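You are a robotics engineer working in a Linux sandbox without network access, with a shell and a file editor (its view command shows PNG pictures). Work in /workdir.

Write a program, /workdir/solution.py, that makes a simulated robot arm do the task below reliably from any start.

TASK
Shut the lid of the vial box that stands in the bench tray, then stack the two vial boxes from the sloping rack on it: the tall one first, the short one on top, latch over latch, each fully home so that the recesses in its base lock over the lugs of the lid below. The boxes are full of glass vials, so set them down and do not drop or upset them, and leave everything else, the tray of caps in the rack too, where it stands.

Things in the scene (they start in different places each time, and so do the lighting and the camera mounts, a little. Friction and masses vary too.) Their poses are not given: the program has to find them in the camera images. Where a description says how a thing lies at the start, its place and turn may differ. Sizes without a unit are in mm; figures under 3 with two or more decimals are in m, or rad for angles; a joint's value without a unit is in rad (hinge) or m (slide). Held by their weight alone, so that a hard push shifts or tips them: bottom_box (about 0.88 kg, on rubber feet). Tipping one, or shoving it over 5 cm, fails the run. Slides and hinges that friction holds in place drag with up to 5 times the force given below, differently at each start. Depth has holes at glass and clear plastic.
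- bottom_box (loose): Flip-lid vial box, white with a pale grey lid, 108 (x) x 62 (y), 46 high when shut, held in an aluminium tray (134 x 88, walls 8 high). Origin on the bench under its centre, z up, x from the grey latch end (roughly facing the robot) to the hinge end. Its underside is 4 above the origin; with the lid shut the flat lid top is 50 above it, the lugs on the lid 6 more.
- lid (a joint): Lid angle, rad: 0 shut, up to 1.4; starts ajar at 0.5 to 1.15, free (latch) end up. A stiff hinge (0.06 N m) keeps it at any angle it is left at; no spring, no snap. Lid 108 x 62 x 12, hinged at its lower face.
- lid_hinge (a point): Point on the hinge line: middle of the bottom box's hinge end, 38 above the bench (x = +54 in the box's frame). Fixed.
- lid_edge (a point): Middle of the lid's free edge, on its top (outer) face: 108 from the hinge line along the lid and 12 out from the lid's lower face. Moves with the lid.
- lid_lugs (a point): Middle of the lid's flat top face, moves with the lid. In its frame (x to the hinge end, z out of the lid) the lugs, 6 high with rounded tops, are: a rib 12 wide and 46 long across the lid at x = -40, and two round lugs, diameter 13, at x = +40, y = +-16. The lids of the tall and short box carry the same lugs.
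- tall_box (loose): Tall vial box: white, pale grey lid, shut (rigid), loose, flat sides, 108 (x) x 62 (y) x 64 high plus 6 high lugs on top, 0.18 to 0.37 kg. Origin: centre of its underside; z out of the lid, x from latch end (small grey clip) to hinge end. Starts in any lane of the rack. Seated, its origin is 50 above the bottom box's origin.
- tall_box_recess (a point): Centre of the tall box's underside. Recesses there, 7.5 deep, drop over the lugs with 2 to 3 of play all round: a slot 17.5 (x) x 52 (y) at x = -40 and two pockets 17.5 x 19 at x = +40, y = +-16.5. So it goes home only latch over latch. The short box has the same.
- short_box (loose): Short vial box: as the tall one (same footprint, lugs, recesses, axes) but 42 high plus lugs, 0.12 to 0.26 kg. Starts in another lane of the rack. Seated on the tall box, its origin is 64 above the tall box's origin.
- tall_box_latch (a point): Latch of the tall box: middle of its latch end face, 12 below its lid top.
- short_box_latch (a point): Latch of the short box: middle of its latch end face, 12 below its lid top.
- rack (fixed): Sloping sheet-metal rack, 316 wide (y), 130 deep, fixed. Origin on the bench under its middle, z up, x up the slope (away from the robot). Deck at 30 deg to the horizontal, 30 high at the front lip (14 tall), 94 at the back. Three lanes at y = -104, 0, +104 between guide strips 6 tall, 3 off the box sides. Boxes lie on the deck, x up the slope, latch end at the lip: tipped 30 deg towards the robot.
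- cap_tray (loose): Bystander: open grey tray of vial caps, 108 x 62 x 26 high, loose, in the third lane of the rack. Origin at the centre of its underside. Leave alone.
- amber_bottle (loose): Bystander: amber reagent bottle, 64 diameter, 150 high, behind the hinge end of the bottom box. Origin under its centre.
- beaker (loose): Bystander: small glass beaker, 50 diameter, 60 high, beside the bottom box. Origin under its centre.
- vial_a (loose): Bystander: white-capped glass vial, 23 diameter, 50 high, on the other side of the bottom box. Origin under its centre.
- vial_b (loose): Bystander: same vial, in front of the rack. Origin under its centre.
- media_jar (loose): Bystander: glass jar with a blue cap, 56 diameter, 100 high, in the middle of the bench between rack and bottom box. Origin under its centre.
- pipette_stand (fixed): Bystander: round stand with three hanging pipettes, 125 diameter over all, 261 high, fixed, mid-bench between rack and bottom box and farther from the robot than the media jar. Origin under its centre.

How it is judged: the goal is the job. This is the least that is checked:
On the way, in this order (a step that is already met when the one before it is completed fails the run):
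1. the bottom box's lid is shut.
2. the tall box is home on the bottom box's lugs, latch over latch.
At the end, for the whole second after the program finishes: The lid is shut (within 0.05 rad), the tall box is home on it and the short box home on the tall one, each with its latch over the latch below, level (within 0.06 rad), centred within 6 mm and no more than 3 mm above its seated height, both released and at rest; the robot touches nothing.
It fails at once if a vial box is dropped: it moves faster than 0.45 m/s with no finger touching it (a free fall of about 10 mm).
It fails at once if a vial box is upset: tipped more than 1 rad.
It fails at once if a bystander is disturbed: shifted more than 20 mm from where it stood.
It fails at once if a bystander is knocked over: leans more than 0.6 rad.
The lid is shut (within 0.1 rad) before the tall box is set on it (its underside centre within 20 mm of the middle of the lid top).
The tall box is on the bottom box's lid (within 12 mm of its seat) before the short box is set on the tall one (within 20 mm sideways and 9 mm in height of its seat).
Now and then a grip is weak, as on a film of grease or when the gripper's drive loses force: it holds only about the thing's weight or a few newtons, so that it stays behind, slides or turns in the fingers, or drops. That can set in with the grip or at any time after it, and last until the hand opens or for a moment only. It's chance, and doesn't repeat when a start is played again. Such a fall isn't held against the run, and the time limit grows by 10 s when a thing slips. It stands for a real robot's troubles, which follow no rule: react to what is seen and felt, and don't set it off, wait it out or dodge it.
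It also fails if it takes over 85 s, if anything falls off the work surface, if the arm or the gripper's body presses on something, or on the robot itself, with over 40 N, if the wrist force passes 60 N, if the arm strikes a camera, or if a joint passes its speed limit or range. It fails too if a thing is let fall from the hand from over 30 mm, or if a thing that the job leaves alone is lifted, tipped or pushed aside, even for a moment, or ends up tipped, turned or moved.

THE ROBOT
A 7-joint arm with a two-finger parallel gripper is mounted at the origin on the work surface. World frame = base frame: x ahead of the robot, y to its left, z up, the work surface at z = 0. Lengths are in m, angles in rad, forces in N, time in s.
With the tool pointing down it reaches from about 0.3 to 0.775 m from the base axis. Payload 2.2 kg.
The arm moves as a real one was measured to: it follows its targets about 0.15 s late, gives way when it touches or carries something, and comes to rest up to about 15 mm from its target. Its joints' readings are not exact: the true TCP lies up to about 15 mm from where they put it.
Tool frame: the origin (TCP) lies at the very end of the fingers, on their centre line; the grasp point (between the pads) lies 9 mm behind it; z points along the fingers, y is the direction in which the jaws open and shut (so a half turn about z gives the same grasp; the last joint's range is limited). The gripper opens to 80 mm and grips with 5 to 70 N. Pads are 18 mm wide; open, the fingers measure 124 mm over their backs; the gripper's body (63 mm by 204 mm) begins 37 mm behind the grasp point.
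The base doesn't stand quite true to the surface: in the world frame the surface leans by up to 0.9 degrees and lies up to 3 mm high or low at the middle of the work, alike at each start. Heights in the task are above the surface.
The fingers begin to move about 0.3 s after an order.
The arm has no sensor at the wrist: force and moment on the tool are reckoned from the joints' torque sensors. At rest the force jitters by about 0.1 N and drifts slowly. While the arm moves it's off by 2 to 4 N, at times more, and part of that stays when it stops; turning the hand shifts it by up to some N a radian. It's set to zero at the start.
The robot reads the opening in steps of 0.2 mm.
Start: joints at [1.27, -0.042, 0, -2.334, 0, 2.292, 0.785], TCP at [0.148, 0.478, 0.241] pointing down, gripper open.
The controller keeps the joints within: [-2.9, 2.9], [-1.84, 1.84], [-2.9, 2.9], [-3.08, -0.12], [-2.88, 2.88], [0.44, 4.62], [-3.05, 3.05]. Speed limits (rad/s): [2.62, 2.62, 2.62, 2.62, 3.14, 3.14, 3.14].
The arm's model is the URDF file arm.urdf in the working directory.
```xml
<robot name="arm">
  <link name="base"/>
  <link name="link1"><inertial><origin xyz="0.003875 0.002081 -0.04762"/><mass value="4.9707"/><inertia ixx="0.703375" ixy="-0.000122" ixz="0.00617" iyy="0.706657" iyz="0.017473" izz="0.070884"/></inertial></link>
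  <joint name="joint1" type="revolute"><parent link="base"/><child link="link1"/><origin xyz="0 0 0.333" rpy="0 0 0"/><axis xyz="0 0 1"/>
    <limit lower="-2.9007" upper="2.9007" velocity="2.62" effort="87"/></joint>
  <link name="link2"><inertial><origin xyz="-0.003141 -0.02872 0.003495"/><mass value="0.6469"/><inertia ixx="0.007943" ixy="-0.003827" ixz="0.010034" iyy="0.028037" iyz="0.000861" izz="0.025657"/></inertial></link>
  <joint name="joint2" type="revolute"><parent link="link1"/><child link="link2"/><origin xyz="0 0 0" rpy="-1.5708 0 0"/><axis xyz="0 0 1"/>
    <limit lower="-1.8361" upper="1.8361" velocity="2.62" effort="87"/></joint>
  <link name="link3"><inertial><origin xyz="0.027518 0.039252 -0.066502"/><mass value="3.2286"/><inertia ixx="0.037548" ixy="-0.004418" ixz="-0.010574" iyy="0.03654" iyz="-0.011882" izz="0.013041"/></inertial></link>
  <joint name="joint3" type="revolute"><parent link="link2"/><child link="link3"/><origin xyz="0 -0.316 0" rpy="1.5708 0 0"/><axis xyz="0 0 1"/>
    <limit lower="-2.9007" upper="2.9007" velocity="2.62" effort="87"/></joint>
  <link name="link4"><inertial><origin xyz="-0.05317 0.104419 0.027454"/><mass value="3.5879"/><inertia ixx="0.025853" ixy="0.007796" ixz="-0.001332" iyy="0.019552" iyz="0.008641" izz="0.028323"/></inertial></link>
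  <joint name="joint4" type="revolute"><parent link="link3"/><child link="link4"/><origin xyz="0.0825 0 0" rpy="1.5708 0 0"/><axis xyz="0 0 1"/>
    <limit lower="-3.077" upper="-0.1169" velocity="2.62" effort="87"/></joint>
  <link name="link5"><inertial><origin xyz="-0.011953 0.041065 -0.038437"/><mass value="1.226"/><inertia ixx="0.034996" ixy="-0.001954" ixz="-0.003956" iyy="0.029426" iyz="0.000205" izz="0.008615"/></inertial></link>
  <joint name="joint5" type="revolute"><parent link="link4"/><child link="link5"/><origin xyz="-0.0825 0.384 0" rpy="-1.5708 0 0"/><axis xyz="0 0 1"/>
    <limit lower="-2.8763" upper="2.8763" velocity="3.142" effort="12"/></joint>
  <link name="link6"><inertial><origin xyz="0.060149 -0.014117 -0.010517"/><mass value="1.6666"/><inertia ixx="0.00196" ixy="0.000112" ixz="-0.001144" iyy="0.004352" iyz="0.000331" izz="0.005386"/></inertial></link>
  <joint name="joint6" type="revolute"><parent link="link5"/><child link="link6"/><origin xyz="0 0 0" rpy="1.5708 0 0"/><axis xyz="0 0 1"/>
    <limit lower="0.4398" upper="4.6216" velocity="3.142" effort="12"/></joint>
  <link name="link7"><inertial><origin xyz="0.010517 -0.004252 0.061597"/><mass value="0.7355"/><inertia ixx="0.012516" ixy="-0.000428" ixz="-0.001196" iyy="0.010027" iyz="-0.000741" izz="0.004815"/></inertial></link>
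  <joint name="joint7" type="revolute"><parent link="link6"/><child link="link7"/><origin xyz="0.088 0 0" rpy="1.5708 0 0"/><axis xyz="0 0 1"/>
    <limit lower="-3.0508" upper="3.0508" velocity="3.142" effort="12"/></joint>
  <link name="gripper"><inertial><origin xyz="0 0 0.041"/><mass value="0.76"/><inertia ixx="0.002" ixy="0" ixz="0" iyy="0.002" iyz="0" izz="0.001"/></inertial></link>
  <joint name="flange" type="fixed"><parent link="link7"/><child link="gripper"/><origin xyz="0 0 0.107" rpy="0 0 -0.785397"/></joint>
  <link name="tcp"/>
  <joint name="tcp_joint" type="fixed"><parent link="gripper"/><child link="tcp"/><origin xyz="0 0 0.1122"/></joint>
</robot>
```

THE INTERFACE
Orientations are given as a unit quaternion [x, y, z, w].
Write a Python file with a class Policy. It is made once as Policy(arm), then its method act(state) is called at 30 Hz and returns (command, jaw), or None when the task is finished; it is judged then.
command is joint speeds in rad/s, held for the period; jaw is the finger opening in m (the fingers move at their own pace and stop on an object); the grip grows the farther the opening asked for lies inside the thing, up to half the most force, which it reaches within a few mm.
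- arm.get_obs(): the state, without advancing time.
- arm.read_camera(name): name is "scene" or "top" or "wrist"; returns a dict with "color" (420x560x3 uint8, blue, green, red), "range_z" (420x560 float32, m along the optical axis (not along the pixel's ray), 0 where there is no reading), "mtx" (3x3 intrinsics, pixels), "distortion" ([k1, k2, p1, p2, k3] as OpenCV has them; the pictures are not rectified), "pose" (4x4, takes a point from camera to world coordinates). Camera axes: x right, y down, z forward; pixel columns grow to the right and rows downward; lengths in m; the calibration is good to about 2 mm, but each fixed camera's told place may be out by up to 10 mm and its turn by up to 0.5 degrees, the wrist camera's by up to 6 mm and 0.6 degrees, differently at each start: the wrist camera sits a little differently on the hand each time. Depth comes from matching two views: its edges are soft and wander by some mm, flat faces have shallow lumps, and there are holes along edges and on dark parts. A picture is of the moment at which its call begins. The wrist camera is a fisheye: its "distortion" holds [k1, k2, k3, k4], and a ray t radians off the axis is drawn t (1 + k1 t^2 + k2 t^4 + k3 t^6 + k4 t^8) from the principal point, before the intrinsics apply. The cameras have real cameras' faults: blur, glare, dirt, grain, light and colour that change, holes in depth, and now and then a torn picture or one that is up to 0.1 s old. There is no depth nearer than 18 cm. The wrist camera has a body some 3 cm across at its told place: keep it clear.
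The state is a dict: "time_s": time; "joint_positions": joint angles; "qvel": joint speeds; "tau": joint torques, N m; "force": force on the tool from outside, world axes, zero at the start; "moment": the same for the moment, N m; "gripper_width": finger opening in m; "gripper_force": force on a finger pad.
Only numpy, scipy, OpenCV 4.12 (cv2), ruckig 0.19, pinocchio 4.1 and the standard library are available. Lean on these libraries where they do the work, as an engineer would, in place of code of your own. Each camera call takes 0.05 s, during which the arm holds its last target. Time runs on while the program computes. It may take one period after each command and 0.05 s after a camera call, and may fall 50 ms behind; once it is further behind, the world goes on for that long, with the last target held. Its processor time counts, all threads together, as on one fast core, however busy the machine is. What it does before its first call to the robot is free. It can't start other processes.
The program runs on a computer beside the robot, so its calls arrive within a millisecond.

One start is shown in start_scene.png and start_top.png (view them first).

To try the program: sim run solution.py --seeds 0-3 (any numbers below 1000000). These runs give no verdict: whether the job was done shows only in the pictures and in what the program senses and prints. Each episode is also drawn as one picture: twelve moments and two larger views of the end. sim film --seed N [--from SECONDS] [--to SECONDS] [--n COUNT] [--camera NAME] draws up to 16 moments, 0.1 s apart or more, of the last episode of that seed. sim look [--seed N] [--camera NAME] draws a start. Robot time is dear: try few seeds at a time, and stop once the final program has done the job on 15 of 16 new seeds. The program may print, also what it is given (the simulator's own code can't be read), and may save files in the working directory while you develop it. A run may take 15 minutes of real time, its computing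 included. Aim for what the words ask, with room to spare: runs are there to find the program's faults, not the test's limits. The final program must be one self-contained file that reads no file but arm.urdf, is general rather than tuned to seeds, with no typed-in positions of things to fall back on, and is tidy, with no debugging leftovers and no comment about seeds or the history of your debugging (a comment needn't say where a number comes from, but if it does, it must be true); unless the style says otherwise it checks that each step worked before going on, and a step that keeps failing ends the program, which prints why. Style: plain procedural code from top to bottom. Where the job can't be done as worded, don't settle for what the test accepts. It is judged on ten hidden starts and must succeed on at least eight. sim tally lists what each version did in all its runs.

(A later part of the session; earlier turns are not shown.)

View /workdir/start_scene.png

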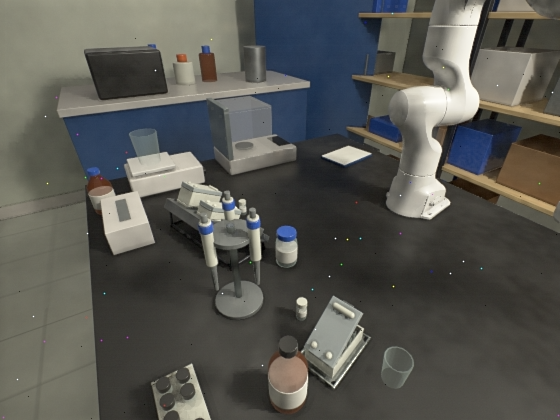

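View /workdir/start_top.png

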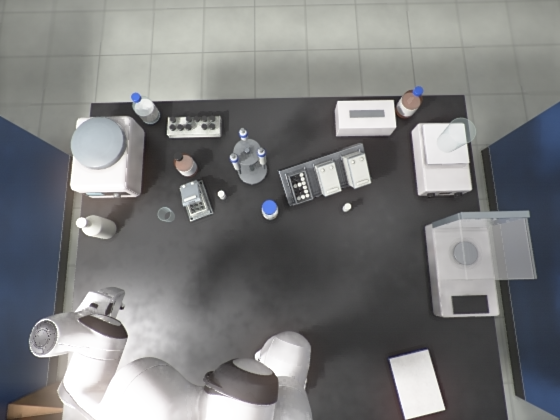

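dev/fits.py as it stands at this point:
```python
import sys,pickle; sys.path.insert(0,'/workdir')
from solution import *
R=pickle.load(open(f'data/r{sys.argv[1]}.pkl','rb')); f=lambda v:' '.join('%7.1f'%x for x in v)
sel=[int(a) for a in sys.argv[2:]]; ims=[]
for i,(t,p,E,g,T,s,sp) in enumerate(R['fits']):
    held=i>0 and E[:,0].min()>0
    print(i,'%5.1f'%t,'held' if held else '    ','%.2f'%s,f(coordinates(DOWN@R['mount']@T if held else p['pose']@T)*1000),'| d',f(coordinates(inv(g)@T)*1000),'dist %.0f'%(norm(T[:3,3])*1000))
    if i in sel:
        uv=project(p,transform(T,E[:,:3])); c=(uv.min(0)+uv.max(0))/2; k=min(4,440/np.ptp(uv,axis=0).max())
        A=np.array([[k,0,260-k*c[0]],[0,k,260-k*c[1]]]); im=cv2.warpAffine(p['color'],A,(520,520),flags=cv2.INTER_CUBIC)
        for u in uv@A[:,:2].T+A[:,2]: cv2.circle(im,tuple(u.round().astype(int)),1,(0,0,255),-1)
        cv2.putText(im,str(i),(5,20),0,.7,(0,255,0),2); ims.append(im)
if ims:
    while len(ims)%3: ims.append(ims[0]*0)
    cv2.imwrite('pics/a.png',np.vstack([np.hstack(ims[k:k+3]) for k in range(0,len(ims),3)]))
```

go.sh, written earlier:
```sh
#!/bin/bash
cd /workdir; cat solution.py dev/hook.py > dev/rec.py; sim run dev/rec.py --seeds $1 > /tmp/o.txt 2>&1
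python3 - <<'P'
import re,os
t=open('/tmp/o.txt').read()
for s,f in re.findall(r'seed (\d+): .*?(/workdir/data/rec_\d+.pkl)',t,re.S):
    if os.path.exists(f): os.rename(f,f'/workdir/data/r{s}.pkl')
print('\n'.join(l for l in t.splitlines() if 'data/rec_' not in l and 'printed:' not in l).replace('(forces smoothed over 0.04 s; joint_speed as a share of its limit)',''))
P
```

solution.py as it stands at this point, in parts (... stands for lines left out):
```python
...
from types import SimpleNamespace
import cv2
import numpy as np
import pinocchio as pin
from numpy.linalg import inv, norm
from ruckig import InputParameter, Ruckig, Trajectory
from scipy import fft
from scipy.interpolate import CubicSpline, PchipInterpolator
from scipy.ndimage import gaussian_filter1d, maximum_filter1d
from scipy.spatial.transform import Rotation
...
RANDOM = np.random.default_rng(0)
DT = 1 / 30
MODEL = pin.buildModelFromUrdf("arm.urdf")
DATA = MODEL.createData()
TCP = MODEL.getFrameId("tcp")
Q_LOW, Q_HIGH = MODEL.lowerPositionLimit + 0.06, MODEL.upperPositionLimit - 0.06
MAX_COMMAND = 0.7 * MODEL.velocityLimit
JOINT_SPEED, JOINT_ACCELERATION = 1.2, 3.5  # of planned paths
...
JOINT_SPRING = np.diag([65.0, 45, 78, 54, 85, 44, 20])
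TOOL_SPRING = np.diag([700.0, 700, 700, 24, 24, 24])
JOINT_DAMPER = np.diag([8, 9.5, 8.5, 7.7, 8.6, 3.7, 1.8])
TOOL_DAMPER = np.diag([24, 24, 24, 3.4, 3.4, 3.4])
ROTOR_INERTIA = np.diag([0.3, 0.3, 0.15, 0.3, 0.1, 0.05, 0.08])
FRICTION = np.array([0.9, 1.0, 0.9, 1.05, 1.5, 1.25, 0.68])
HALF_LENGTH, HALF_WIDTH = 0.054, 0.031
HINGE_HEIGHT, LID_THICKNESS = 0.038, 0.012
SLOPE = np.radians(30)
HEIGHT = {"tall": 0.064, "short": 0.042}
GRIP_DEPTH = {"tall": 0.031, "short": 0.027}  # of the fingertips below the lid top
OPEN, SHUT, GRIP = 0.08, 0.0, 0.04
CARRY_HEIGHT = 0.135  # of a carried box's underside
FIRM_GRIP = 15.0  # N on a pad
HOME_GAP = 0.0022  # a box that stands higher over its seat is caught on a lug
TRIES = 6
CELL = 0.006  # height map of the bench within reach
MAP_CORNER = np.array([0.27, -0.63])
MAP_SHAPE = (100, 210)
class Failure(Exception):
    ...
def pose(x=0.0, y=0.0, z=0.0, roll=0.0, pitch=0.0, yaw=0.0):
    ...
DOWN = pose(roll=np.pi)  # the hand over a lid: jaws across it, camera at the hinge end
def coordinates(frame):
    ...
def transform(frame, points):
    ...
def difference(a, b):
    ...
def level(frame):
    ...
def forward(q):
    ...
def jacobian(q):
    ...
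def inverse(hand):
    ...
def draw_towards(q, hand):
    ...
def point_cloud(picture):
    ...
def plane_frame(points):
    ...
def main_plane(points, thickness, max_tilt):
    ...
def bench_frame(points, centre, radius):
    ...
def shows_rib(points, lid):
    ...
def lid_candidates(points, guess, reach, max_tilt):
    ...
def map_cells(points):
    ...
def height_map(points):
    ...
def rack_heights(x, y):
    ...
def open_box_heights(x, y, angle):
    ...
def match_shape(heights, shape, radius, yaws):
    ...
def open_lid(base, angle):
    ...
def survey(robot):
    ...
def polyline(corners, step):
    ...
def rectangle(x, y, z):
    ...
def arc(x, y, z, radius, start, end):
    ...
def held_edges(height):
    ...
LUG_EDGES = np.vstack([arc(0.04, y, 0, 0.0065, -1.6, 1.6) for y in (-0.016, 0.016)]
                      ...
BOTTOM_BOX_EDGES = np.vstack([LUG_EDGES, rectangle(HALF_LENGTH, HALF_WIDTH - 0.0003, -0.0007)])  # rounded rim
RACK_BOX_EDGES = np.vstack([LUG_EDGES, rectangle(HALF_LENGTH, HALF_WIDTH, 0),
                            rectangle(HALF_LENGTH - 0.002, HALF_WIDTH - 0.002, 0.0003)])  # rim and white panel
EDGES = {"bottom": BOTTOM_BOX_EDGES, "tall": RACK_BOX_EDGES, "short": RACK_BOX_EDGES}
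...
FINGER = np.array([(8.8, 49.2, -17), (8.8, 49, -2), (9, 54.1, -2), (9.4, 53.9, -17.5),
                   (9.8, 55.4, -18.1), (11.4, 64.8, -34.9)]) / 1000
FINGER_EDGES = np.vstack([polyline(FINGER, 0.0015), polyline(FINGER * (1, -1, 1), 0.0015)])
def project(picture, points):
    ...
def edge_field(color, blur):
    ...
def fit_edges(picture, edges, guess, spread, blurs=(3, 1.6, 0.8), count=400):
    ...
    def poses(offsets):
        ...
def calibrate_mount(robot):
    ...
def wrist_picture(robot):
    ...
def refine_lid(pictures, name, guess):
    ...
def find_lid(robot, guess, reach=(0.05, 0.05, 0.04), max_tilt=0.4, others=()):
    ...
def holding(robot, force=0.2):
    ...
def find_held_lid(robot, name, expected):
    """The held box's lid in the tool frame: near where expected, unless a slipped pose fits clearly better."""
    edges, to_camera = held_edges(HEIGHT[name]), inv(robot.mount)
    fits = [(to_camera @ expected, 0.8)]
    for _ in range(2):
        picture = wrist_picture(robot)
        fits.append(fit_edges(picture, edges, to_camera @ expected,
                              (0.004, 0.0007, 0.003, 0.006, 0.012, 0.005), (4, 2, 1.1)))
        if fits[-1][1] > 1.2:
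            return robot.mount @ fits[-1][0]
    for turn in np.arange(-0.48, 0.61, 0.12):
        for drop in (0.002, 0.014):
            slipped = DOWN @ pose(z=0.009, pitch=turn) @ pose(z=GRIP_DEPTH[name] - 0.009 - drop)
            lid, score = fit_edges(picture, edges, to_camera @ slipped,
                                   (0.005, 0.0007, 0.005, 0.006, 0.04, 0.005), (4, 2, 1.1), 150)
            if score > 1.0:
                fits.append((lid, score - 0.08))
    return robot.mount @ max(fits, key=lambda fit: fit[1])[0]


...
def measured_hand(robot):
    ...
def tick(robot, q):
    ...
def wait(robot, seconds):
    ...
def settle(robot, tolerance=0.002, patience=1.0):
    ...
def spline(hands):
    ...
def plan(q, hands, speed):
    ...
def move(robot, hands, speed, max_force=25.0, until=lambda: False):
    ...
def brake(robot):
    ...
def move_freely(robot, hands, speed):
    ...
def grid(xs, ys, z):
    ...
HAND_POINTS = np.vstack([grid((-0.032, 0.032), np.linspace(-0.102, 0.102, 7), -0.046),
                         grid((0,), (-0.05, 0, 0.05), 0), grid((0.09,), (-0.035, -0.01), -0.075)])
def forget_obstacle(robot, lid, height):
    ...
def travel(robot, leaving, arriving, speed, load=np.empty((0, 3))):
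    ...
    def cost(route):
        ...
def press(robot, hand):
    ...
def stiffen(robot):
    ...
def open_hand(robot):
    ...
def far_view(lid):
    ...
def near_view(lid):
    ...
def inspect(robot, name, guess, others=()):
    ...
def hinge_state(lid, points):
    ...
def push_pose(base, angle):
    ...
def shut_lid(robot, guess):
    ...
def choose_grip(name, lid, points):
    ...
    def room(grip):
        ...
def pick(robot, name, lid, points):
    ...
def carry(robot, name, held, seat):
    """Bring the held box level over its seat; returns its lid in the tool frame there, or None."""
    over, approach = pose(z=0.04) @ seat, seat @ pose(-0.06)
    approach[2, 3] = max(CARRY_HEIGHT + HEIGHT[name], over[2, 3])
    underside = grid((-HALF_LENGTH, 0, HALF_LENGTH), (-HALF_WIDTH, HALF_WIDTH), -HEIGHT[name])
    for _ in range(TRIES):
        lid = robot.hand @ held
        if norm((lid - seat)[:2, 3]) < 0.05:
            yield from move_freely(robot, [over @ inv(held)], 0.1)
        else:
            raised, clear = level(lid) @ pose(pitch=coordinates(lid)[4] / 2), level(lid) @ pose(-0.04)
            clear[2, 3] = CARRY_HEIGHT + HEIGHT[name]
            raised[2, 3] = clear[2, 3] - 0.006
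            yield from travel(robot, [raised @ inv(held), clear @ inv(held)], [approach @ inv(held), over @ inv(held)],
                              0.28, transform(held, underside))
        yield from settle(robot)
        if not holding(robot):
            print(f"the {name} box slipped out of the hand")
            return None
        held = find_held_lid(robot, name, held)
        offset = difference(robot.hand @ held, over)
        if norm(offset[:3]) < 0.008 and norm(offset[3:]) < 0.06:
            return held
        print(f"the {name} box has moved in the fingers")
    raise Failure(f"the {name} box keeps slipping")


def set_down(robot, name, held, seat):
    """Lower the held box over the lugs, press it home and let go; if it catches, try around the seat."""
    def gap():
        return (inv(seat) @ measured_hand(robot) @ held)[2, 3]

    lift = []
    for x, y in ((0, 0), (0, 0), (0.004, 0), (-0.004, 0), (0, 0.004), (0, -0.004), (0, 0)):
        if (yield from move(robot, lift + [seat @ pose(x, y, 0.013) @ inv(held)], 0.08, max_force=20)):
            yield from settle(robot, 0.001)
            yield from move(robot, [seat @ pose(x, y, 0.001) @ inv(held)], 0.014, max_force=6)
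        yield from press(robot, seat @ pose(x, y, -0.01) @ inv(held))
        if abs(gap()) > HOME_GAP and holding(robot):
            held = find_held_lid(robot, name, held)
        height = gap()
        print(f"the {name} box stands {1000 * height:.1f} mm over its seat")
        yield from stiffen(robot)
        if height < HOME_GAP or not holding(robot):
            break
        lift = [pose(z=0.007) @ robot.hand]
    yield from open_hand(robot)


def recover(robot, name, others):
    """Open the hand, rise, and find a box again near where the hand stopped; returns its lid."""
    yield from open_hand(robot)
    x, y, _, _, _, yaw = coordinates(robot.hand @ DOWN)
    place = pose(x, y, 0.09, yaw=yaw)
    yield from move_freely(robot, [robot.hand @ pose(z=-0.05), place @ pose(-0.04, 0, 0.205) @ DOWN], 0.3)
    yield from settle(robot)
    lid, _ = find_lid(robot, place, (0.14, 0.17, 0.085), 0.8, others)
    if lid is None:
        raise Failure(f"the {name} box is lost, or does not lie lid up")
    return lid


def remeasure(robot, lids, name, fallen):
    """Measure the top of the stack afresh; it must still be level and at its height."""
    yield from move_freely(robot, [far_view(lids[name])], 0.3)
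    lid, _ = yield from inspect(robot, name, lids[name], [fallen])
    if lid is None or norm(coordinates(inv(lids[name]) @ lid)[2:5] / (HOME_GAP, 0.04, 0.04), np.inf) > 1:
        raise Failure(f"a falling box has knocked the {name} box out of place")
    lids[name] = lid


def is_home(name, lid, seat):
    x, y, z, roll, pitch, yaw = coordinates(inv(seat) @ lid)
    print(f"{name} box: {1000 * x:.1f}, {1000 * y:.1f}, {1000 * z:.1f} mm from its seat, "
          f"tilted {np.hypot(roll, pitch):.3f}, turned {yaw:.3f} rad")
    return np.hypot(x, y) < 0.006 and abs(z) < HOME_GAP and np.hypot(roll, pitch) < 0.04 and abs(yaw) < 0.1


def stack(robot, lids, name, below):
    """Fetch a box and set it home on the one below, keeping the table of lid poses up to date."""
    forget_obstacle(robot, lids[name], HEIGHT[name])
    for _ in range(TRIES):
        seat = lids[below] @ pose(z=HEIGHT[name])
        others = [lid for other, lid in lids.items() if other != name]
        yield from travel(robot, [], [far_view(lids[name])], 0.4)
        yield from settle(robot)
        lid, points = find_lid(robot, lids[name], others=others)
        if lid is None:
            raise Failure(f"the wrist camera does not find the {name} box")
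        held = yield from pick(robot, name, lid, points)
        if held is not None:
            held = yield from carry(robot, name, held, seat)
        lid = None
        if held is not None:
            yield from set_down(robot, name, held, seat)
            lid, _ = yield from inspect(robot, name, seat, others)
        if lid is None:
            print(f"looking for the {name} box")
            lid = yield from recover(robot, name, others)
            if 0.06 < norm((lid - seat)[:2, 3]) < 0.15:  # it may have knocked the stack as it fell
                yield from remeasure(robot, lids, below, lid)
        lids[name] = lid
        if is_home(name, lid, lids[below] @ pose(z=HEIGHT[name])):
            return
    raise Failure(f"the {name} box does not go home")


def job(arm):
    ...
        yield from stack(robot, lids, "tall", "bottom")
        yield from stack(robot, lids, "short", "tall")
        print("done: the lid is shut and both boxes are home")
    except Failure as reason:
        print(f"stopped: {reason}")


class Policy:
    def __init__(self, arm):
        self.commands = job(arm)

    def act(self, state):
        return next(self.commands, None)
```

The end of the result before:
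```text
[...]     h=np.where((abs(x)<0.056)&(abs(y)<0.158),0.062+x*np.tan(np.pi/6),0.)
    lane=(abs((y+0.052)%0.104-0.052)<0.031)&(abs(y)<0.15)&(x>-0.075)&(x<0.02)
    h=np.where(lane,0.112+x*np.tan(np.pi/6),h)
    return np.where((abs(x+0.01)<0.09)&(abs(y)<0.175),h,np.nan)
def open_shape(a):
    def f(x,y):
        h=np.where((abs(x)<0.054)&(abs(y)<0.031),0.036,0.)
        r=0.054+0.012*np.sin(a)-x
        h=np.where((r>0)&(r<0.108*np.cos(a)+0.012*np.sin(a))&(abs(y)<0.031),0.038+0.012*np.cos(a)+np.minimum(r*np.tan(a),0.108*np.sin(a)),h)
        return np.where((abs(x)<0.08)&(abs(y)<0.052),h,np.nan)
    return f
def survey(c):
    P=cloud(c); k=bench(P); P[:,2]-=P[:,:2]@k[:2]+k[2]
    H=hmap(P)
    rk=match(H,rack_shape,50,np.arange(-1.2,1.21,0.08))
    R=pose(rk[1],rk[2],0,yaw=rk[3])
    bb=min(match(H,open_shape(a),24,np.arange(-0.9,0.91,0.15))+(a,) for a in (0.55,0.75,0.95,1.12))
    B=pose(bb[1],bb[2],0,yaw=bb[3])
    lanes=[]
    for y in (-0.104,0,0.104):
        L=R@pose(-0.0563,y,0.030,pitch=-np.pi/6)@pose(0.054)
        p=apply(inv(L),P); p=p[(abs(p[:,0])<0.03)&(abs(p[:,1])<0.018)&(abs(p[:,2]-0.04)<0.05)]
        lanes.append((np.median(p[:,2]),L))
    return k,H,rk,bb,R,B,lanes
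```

```bash
cd /workdir && python3 dev/fits.py 9 | head -40
```

View /workdir/pics/film_31_9.png

```text
0   0.1      1.96   151.1   477.5   241.0  3140.0    -2.0  1269.1 | d     1.0     2.9    -2.0    -1.6     6.2     1.0 dist 120
1   9.3      1.47   488.5   303.0    50.0    -6.8   -30.4   351.2 | d    -2.8     0.9     0.0     7.6    -3.9     1.3 dist 140
2   9.4      1.47   488.6   303.0    50.0    -7.9   -30.2   351.3 | d    -2.8     0.9    -0.0     6.4    -3.8     1.5 dist 140
3  13.8      1.32   583.7  -168.3   118.9   -25.1  -551.9   -74.6 | d    -1.6     3.4     2.1     6.0    -2.1     1.6 dist 139
4  13.9      1.32   583.6  -168.3   118.9   -25.0  -550.9   -75.4 | d    -1.7     3.4     2.1     5.7    -1.1     1.0 dist 139
5  17.1 held 1.34    -6.3     0.2    20.2     0.9  -297.5     0.9 | d    -2.8     0.2    -1.5     1.2     2.5     0.9 dist 111
6  18.2 held 1.37    -6.4     0.2    19.9     1.8  -299.3     1.2 | d    -0.1    -0.0    -0.2     1.0    -1.8     0.3 dist 111
7  21.9 held 0.67     3.7     0.1    30.0     0.2   -11.0     2.4 | d     3.7     0.1    -1.0     0.2   -11.0     2.4 dist 97
8  22.1 held 0.66     9.8    -0.0    32.3     1.4     6.7     2.9 | d     9.8    -0.0     1.3     1.4     6.7     2.9 dist 92
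9  22.1 held 1.36   -16.9     0.4    23.3    -1.9  -604.3    -4.1 | d    -8.3     0.4     0.5    -3.8  -124.3    -3.4 dist 117
10  22.1 held 1.23    -7.3     0.1    19.1     1.7  -324.4     1.2 | d    -1.8     0.1     4.3     2.2   155.6     1.2 dist 112
11  22.2 held 1.34    -6.3     0.2    20.1     2.4  -298.3    -0.2 | d    -2.0     0.2    -7.4     2.4    61.7    -0.2 dist 111
12  22.2 held 1.23    -7.3     0.1    19.1    -0.0  -324.1     1.5 | d    -3.3     0.1     4.1     0.5    35.9     1.4 dist 112
13  22.2 held 1.34    -6.3     0.2    20.2     2.8  -297.2    -0.8 | d    -3.5     0.2    -7.6     2.6   -57.2    -0.7 dist 111
14  22.2 held 1.34    -6.4     0.2    20.1     2.4  -297.7    -0.8 | d    -3.5     0.2     4.3     2.2   -57.7    -0.8 dist 111
15  22.2 held 1.00    -1.5     0.2    24.0     1.1  -191.6    -0.0 | d     0.3     0.2    -5.0     1.1   -71.6    -0.0 dist 105
16  22.2 held 1.01    -1.5     0.2    23.9     0.3  -192.0     1.5 | d     0.2     0.2     7.0     0.5   -72.0     1.4 dist 105
17  24.4 held 1.28   -13.4     0.6    25.6     3.5  -606.9    -7.8 | d     4.2     0.2    -0.1     3.2    -2.6    -3.0 dist 113
18  25.8 held 1.24   -17.0     1.3    23.1     6.0  -607.2   -10.9 | d    -4.5     0.7     0.0     0.8    -0.3    -2.5 dist 117
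19  28.8 held 1.28   -20.7     1.5    20.6     9.1  -606.1   -17.9 | d    -4.4     0.1     0.1    -0.9     1.0    -5.8 dist 122
20  30.7 held 1.29   -22.5     1.5    19.4     7.8  -605.4   -18.4 | d    -2.2     0.0     0.1    -1.6     0.7    -0.4 dist 124
21  34.1 held 1.30   -22.5     1.6    19.4     8.3  -605.5   -19.1 | d    -0.0     0.1    -0.0     0.1    -0.1    -0.6 dist 124
22  37.4 held 1.38   -22.6     1.7    19.4     9.3  -605.8   -19.9 | d    -0.1     0.0    -0.0     0.6    -0.3    -0.6 dist 124
23  40.5 held 1.33   -22.5     1.7    19.4     8.7  -605.8   -19.6 | d     0.0     0.1     0.0    -0.5     0.1     0.2 dist 124
24  43.1 held 1.31   -22.5     1.7    19.4     8.5  -605.8   -19.5 | d    -0.0    -0.0    -0.0    -0.1    -0.1     0.1 dist 124
25  47.1      1.26   489.0   305.0   118.9   -13.1    53.4   365.4 | d    -1.7     1.1     0.3     2.3    -4.4    -3.8 dist 135
26  47.2      1.27   489.0   305.0   118.9   -12.7    53.7   365.7 | d    -1.7     1.1     0.2     2.6    -4.1    -3.5 dist 135
27  49.5      1.30   489.3   304.3   118.2   -14.5    56.8   362.5 | d    -1.4     0.8    -0.3     1.7    -0.5    -3.1 dist 142
28  49.6      1.30   489.3   304.3   118.2   -14.9    56.8   362.3 | d    -1.4     0.8    -0.3     1.4    -0.4    -3.4 dist 141
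29  51.9 held 1.45    -1.9    -0.0    30.3     6.9     8.1     0.3 | d    -1.9    -0.0    -0.7     6.9     8.1     0.3 dist 102
30  52.8 held 1.49    -1.9    -0.0    30.1     8.4     2.6    -0.7 | d     0.0     0.0    -0.2     1.5    -5.5    -1.0 dist 102
31  53.7 held 1.49    -1.9    -0.0    30.1     9.1     1.9    -1.1 | d     0.0     0.0    -0.0     0.7    -0.7    -0.3 dist 102
32  56.6 held 1.47    -1.6    -0.0    30.3    10.4    16.0    -1.1 | d     0.3    -0.0     0.2     1.3    14.0    -0.2 dist 101
33  59.5 held 1.48    -1.7    -0.0    30.4    11.8    14.5    -0.3 | d    -0.1    -0.0     0.0     1.4    -1.5     0.8 dist 101
34  62.1 held 1.47    -1.6    -0.0    30.4    10.7    16.2    -0.9 | d     0.1     0.0     0.0    -1.1     1.8    -0.7 dist 101
35  65.2 held 1.49    -1.7    -0.0    30.4    10.3    13.6     0.3 | d    -0.1     0.0     0.0    -0.4    -2.6     1.3 dist 101
36  67.8 held 1.48    -1.6    -0.0    30.3     9.6    17.4    -0.9 | d     0.1    -0.0    -0.1    -0.7     3.8    -1.3 dist 101
37  70.8 held 1.46    -1.3    -0.1    30.4     9.6    36.7    -0.3 | d     0.3    -0.0     0.1     0.0    19.3     0.4 dist 101
38  73.7 held 1.49    -1.2     0.1    30.6     8.9    39.6    -0.6 | d     0.1     0.1     0.3    -0.8     2.8    -0.3 dist 101
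39  77.3      1.29   489.2   302.8   120.4   -11.3   -26.5   350.8 | d    -1.1     1.0     0.2     3.8    -2.4    -0.5 dist 132
```

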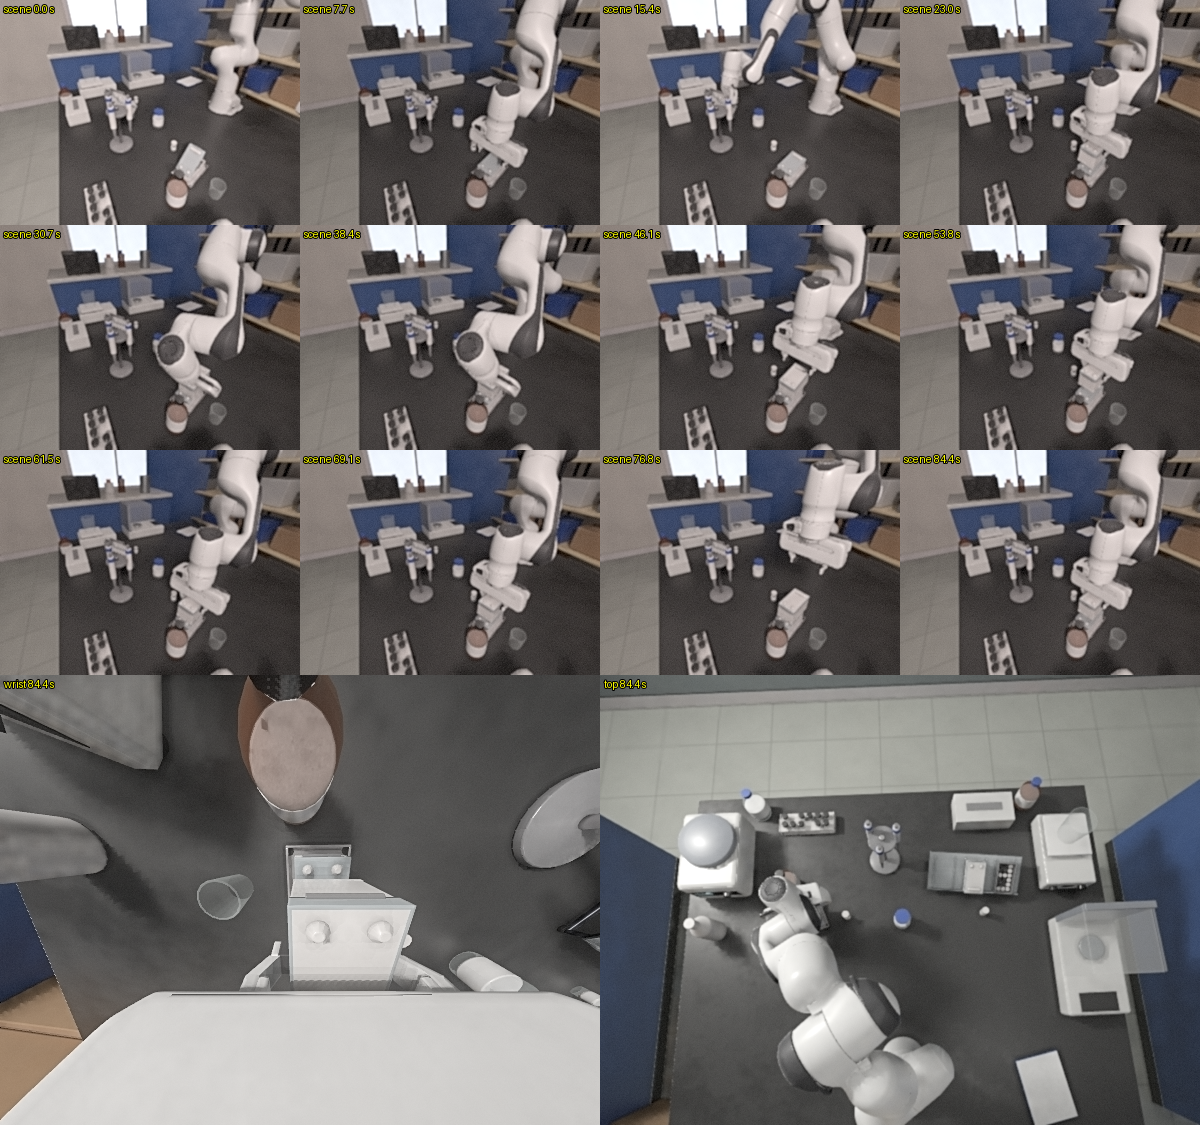

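```bash
cd /workdir && python3 dev/fits.py 9 9 11 10 17 31 38 >/dev/null; python3 - <<'E'
import pickle,numpy as np
np.set_printoptions(precision=3,suppress=True)
R=pickle.load(open('data/r9.pkl','rb')); print(R['mount'])
E
```

View /workdir/pics/a.png

```text
[[ 0.    -0.933 -0.36   0.078]
 [ 1.     0.001 -0.    -0.025]
 [ 0.001 -0.36   0.933 -0.089]
 [ 0.     0.     0.     1.   ]]
```

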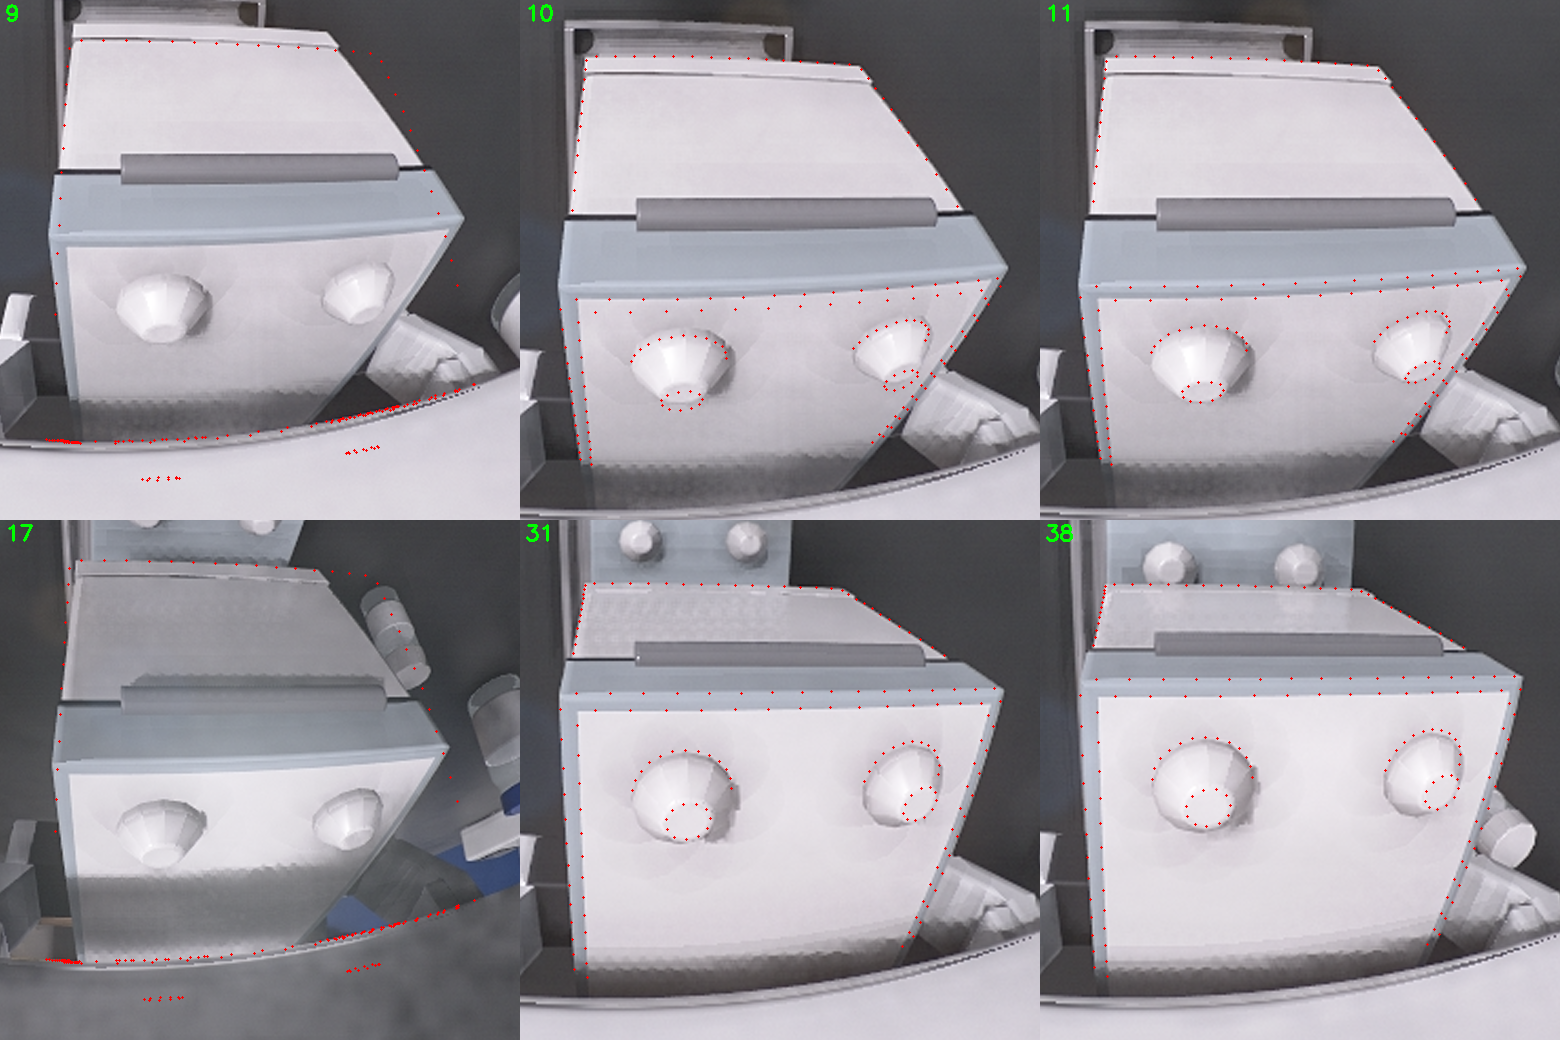

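```bash
cd /workdir && cat > dev/t12.py <<'E'
import sys,pickle; sys.path.insert(0,'/workdir')
from solution import *
f=lambda v:' '.join('%6.1f'%x for x in v)
ims=[]
for s in (0,1,2,3,4,5,6,8,9,10,11):
    R=pickle.load(open(f'data/r{s}.pkl','rb'))
    low=None
    for i,(t,p,E,g,T,sc,sp) in enumerate(R['fits']):
        if i==0: continue
        held=E[:,0].min()>0
        W=p['pose']@T
        if not held:
            c=coordinates(W)
            if low is None: low=('bottom',W); b=W
            elif low[0]=='bottom' and abs((inv(b)@W)[2,3]-0.064)<0.003 and norm((inv(b)@W)[:2,3])<0.01: low=('tall',W)
            continue
        h=0.064 if low[0]=='bottom' else 0.042
        rel=coordinates(inv(low[1])@W)
        if norm(rel[:2])<0.01 and abs(rel[2]-h-0.04)<0.005:
            E2=EDGES[low[0]]; E2=E2[E2[:,0]>0.03]
            out=[]
            for off in ((0,0,0),(0.008,0.004,0.03),(-0.008,-0.006,-0.03)):
                G=inv(p['pose'])@low[1]@pose(off[0],off[1],yaw=off[2])
                L,s2=fit_edges(p,E2,G,(0.008,0.008,0.0007,0.003,0.003,0.04))
                out.append('%.2f '%s2+f(coordinates(inv(low[1])@p['pose']@L)[[0,1,2,5]]*1000))
            print(s,'%5.1f'%t,low[0][:4],' | '.join(out))
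            if len(ims)<12 and s in(0,1,2,3,9):
                uv=project(p,transform(L,E2[:,:3])); c=(uv.min(0)+uv.max(0))/2; k=3
                A=np.array([[k,0,190-k*c[0]],[0,k,130-k*c[1]]]); im=cv2.warpAffine(p['color'],A,(380,300),flags=cv2.INTER_CUBIC)
                for u in uv@A[:,:2].T+A[:,2]: cv2.circle(im,tuple(u.round().astype(int)),1,(0,0,255),-1)
                ims.append(im)
while len(ims)%4: ims.append(ims[0]*0)
cv2.imwrite('pics/a.png',np.vstack([np.hstack(ims[k:k+4]) for k in range(0,len(ims),4)]))
E
python3 dev/t12.py
```

View /workdir/pics/a.png

```text
3  22.8 bott 0.82   16.1    0.6   -0.1   -4.4 | 0.83   16.1    0.4   -0.4   -2.1 | 0.73   14.5    3.2   -0.4    1.1
3  42.6 tall 0.70    1.6    0.9    0.8   36.0 | 0.76    0.7   -0.3   -0.1   -0.5 | 0.76    0.7   -0.3   -0.1   -1.2
5  43.3 bott 0.80   15.6    0.5   -0.2    4.4 | 0.80   15.6    0.5   -0.2    5.1 | 0.94  -17.9  -10.2    0.0   -4.1
5  63.0 tall 0.75    1.1    0.2   -0.1    7.4 | 0.72    8.5    3.0    0.2   -3.0 | 0.81   -9.6  -10.3    0.1   -0.3
6  22.6 bott 0.87   15.7   -1.1   -0.7   12.4 | 0.87   15.7   -1.3   -0.7   17.3 | 0.86   15.7   -1.1   -0.6   12.0
6  22.8 bott 0.87   15.7   -1.1   -0.7   12.5 | 0.87   15.7   -1.3   -0.7   16.5 | 0.74  -23.1  -18.9   -0.1   11.9
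6  42.5 tall 0.72    0.0   -0.6    0.1    3.3 | 0.68    6.5    4.8   -0.4   -9.6 | 0.72   -0.1   -0.5   -0.3    1.8
9  21.9 bott 0.85   16.4    3.3   -0.1   -5.4 | 0.91   16.4    9.1   -0.7   -1.3 | 0.85   16.4    3.3   -0.2   -6.0
9  24.4 bott 1.25    1.6   -2.2   -0.8   -7.5 | 1.25    1.6   -2.3   -0.9   -6.0 | 1.25    1.6   -2.2   -0.8   -8.6
9  53.7 bott 1.46   17.8   -2.1   -0.1   16.3 | 1.46   17.8   -2.1   -0.1   16.6 | 1.46   17.8   -2.0   -0.1   14.5
```

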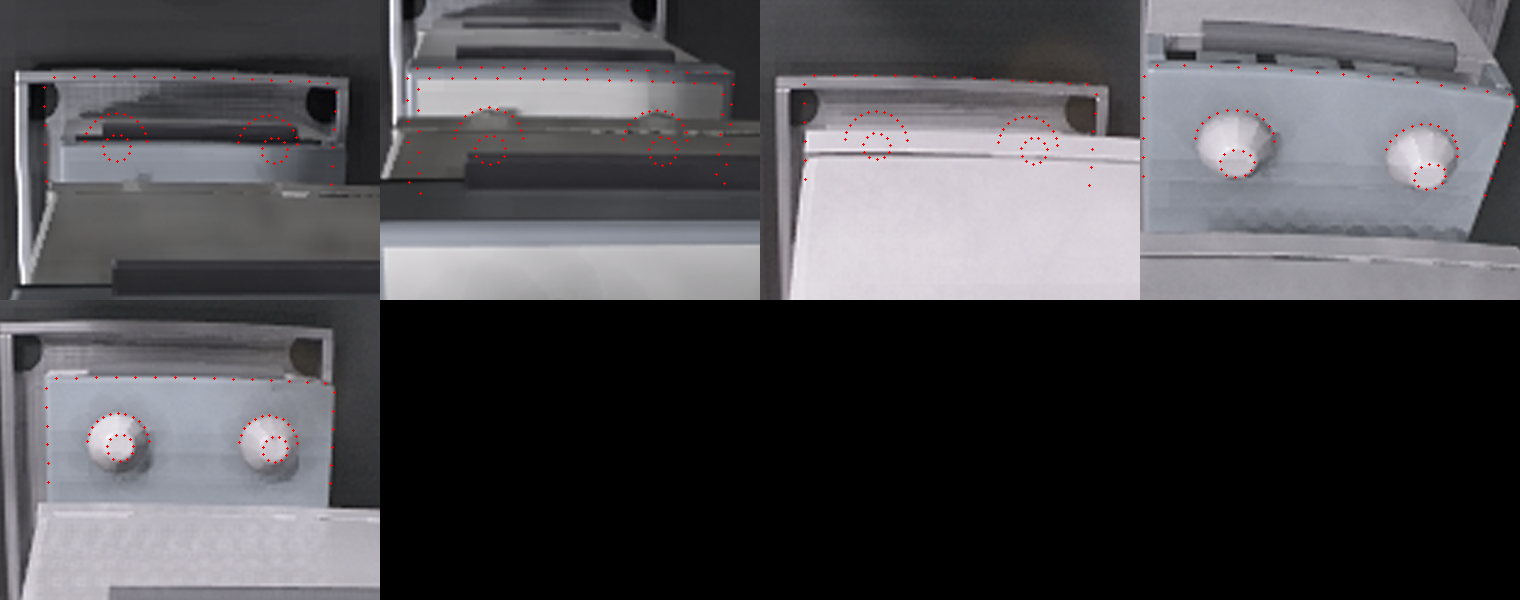

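```bash
cd /workdir && python3 - <<'E'
s=open('solution.py').read()
def rep(a,b):
    global s
    assert s.count(a)==1,a
    s=s.replace(a,b)
def cut(a,b,new):
    global s
    i=s.index(a); j=s.index(b); s=s[:i]+new+s[j:]
rep('''    for turn in np.arange(-0.48, 0.61, 0.12):''','''    for turn in np.arange(-0.36, 0.61, 0.12):''')
rep('''            if score > 1.0:
                fits.append((lid, score - 0.08))
    return robot.mount @ max(fits, key=lambda fit: fit[1])[0]
''','''            if score > 1.0 and inv(lid)[2, 3] > 0.015:  # seen edge-on, a lid would fit any straight line
                fits.append((lid, score - 0.08))
    return robot.mount @ max(fits, key=lambda fit: fit[1])[0]


def find_lower_lid(robot, name, expected):
    """A lid's pose from the hinge end that shows past the held box, or as expected if it is not seen well."""
    edges = EDGES[name][EDGES[name][:, 0] > 0.025]
    for reach in (1, 2, 3):
        picture = wrist_picture(robot)
        lid, score = fit_edges(picture, edges, inv(picture["pose"]) @ expected,
                               (0.004 * reach, 0.004 * reach, 0.0003, 0.001, 0.001, 0.015 * reach))
        if score > 1.1:
            return picture["pose"] @ lid
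    return expected
''')
rep('''    """Bring the held box level over its seat; returns its lid in the tool frame there, or None."""
    over, approach = pose(z=0.04) @ seat, seat @ pose(-0.06)
''','''    """Bring the held box level over its seat, set back so that the camera sees the lugs below.

    Returns its lid in the tool frame there, or None if it is lost on the way.
    """
    over, approach = seat @ pose(-0.03, 0, 0.04), seat @ pose(-0.06)
''')
rep('''            yield from move_freely(robot, [over @ inv(held)], 0.1)
''','''            yield from move_freely(robot, [pose(z=0.015) @ robot.hand, over @ inv(held)], 0.12)
''')
cut('def set_down(','def recover(','''def set_down(robot, name, held, seat):
    """Lower the held box over the lugs and press it; returns its lid in the tool frame and its height over the seat."""
    def gap():
        return (inv(seat) @ measured_hand(robot) @ held)[2, 3]

    descent = [seat @ pose(-0.004, 0, 0.025) @ inv(held), seat @ pose(z=0.013) @ inv(held)]
    if (yield from move(robot, descent, 0.08, max_force=10)):
        yield from settle(robot, 0.001)
        yield from move(robot, [seat @ pose(z=0.001) @ inv(held)], 0.014, max_force=6)
    yield from press(robot, seat @ pose(z=-0.01) @ inv(held))
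    if abs(gap()) > HOME_GAP and holding(robot):
        held = find_held_lid(robot, name, held)
    height = gap()
    yield from stiffen(robot)
    return held, height


def place(robot, lids, name, below, held):
    """Carry the held box to the stack and let go once it is home; returns False if it is lost on the way."""
    for _ in range(TRIES):
        held = yield from carry(robot, name, held, lids[below] @ pose(z=HEIGHT[name]))
        if held is None:
            return False
        lids[below] = find_lower_lid(robot, below, lids[below])
        held, height = yield from set_down(robot, name, held, lids[below] @ pose(z=HEIGHT[name]))
        print(f"the {name} box stands {1000 * height:.1f} mm over its seat")
        if height < HOME_GAP or not holding(robot):
            yield from open_hand(robot)
            return True
    raise Failure(f"the {name} box keeps catching on the lugs")


''')
cut('def remeasure(','def is_home(','')
cut('def stack(','def job(','''def stack(robot, lids, name, below):
    """Fetch a box and set it home on the one below, keeping the table of lid poses up to date."""
    forget_obstacle(robot, lids[name], HEIGHT[name])
    for _ in range(TRIES):
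        others = [lid for other, lid in lids.items() if other != name]
        yield from travel(robot, [], [far_view(lids[name])], 0.4)
        yield from settle(robot)
        lid, points = find_lid(robot, lids[name], others=others)
        if lid is None:
            raise Failure(f"the wrist camera does not find the {name} box")
        held = yield from pick(robot, name, lid, points)
        lid = None
        if held is not None and (yield from place(robot, lids, name, below, held)):
            lid, _ = yield from inspect(robot, name, lids[below] @ pose(z=HEIGHT[name]), others)
        if lid is None:
            print(f"looking for the {name} box")
            lid = yield from recover(robot, name, others)
        lids[name] = lid
        if is_home(name, lid, lids[below] @ pose(z=HEIGHT[name])):
            return
    raise Failure(f"the {name} box does not go home")


''')
rep('''    place = pose(x, y, 0.09, yaw=yaw)
    yield from move_freely(robot, [robot.hand @ pose(z=-0.05), place @ pose(-0.04, 0, 0.205) @ DOWN], 0.3)''','''    spot = pose(x, y, 0.09, yaw=yaw)
    yield from move_freely(robot, [robot.hand @ pose(z=-0.05), spot @ pose(-0.04, 0, 0.205) @ DOWN], 0.3)''')
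rep("find_lid(robot, place, (0.14","find_lid(robot, spot, (0.14")
open('solution.py','w').write(s)
h=open('dev/hook.py').read()
h=h.replace("class Policy:","""_fl=find_lower_lid
def find_lower_lid(robot,name,e):
    t=_t(); r=_fl(robot,name,e); print('DEV lower',np.round(coordinates(inv(e)@r)*1000,1),'score %.2f'%_REC['fits'][-1][5],'%.2fs'%(_t()-t)); return r
np.set_printoptions(suppress=True)
class Policy:""")
open('dev/hook.py','w').write(h)
E
dev/go.sh 9 "({'tall':0.3,'short':-0.3},{})"; dev/go.sh 12 "({},{'tall':(0.010,0.002),'short':(-0.002,-0.010)})"
```

```text
seed 9: ran (66.95 s, 4.43 s of it while the program computed)
  peaks : {'wrist_N': 19.6, 'joint_speed': 0.42}
      2.5 lid angle 0.745 rad
      9.3 lid angle -0.007 rad
     16.9 DEV held [  -6.3    0.2   20.2    1.8 -298.8    0.8] change [-2.7  0.2 -1.5  2.1  1.2  0.8] 0.1s
     22.2 DEV held [  -6.2    0.1   20.3    4.5 -297.2    0. ] change [  -6.2    0.1  -10.7    4.5 -297.2    0. ] 0.8s
     22.2 the tall box has moved in the fingers
     23.9 DEV lower [ 1.1 -1.1 -0.   0.2  0.1 -2.8] score 1.54 0.14s
     27.1 the tall box stands -1.5 mm over its seat
     30.5 tall box: -0.0, 0.9, 0.2 mm from its seat, tilted 0.008, turned 0.001 rad
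     38.6 DEV held [  2.4   0.1  22.3  -0.  263.9  -1.1] change [ -1.6   0.1  -0.6   0.3 -36.1  -1. ] 0.1s
     40.0 DEV held [ -3.6  -0.    0.1  -0.2 258.1  -1.6] change [  0.   -0.1 -23.   -0.   -5.8  -0.5] 0.6s
     41.2 the short box slipped as it was lifted
     41.2 looking for the short box
     44.3 short box: -110.5, -578.9, -61.3 mm from its seat, tilted 0.514, turned -0.434 rad
     50.8 DEV held [  2.3   0.1  22.3  -0.2 264.1  -3. ] change [ -1.7   0.1  -0.7   0.7 -35.9  -2.9] 0.1s
     56.8 DEV held [  2.4  -0.1  22.1  -1.  263.8   1.1] change [  2.4  -0.1  -4.9  -1.  263.8   1.1] 0.5s
     56.8 the short box has moved in the fingers
     58.5 DEV lower [-0.   1.9  0.1 -0.1  0.   1.3] score 1.15 0.13s
     62.1 the short box stands 0.1 mm over its seat
     65.5 short box: 3.0, -0.9, 0.5 mm from its seat, tilted 0.003, turned -0.005 rad
     65.5 done: the lid is shut and both boxes are home
seed 9 drawn, picture: /workdir/pics/film_32_9.png
1 run
seed 12: ran (62.66 s, 3.73 s of it while the program computed)
  peaks : {'wrist_N': 14.58, 'joint_speed': 0.55}
      2.4 lid angle 0.774 rad
      9.2 lid angle -0.001 rad
     22.6 DEV lower [ 0.3  0.8  0.  -0.  -0.   4.1] score 1.44 0.16s
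     25.8 the tall box stands 5.2 mm over its seat
     27.5 DEV lower [-0.   0.1  0.1 -0.   0.1 -2. ] score 1.43 0.14s
     31.6 the tall box stands -0.4 mm over its seat
     35.0 tall box: 1.6, 1.8, 0.6 mm from its seat, tilted 0.001, turned -0.002 rad
     48.9 DEV lower [ 0.3  0.5  0.1 -0.1  0.1  0.7] score 1.28 0.16s
     52.5 the short box stands 3.9 mm over its seat
     54.0 DEV lower [ 0.1 -0.1  0.  -0.   0.   0.8] score 1.28 0.14s
     57.9 the short box stands -1.2 mm over its seat
     61.3 short box: 0.5, 1.5, -0.2 mm from its seat, tilted 0.002, turned 0.003 rad
     61.3 done: the lid is shut and both boxes are home
seed 12 drawn, picture: /workdir/pics/film_33_12.png
1 run
```

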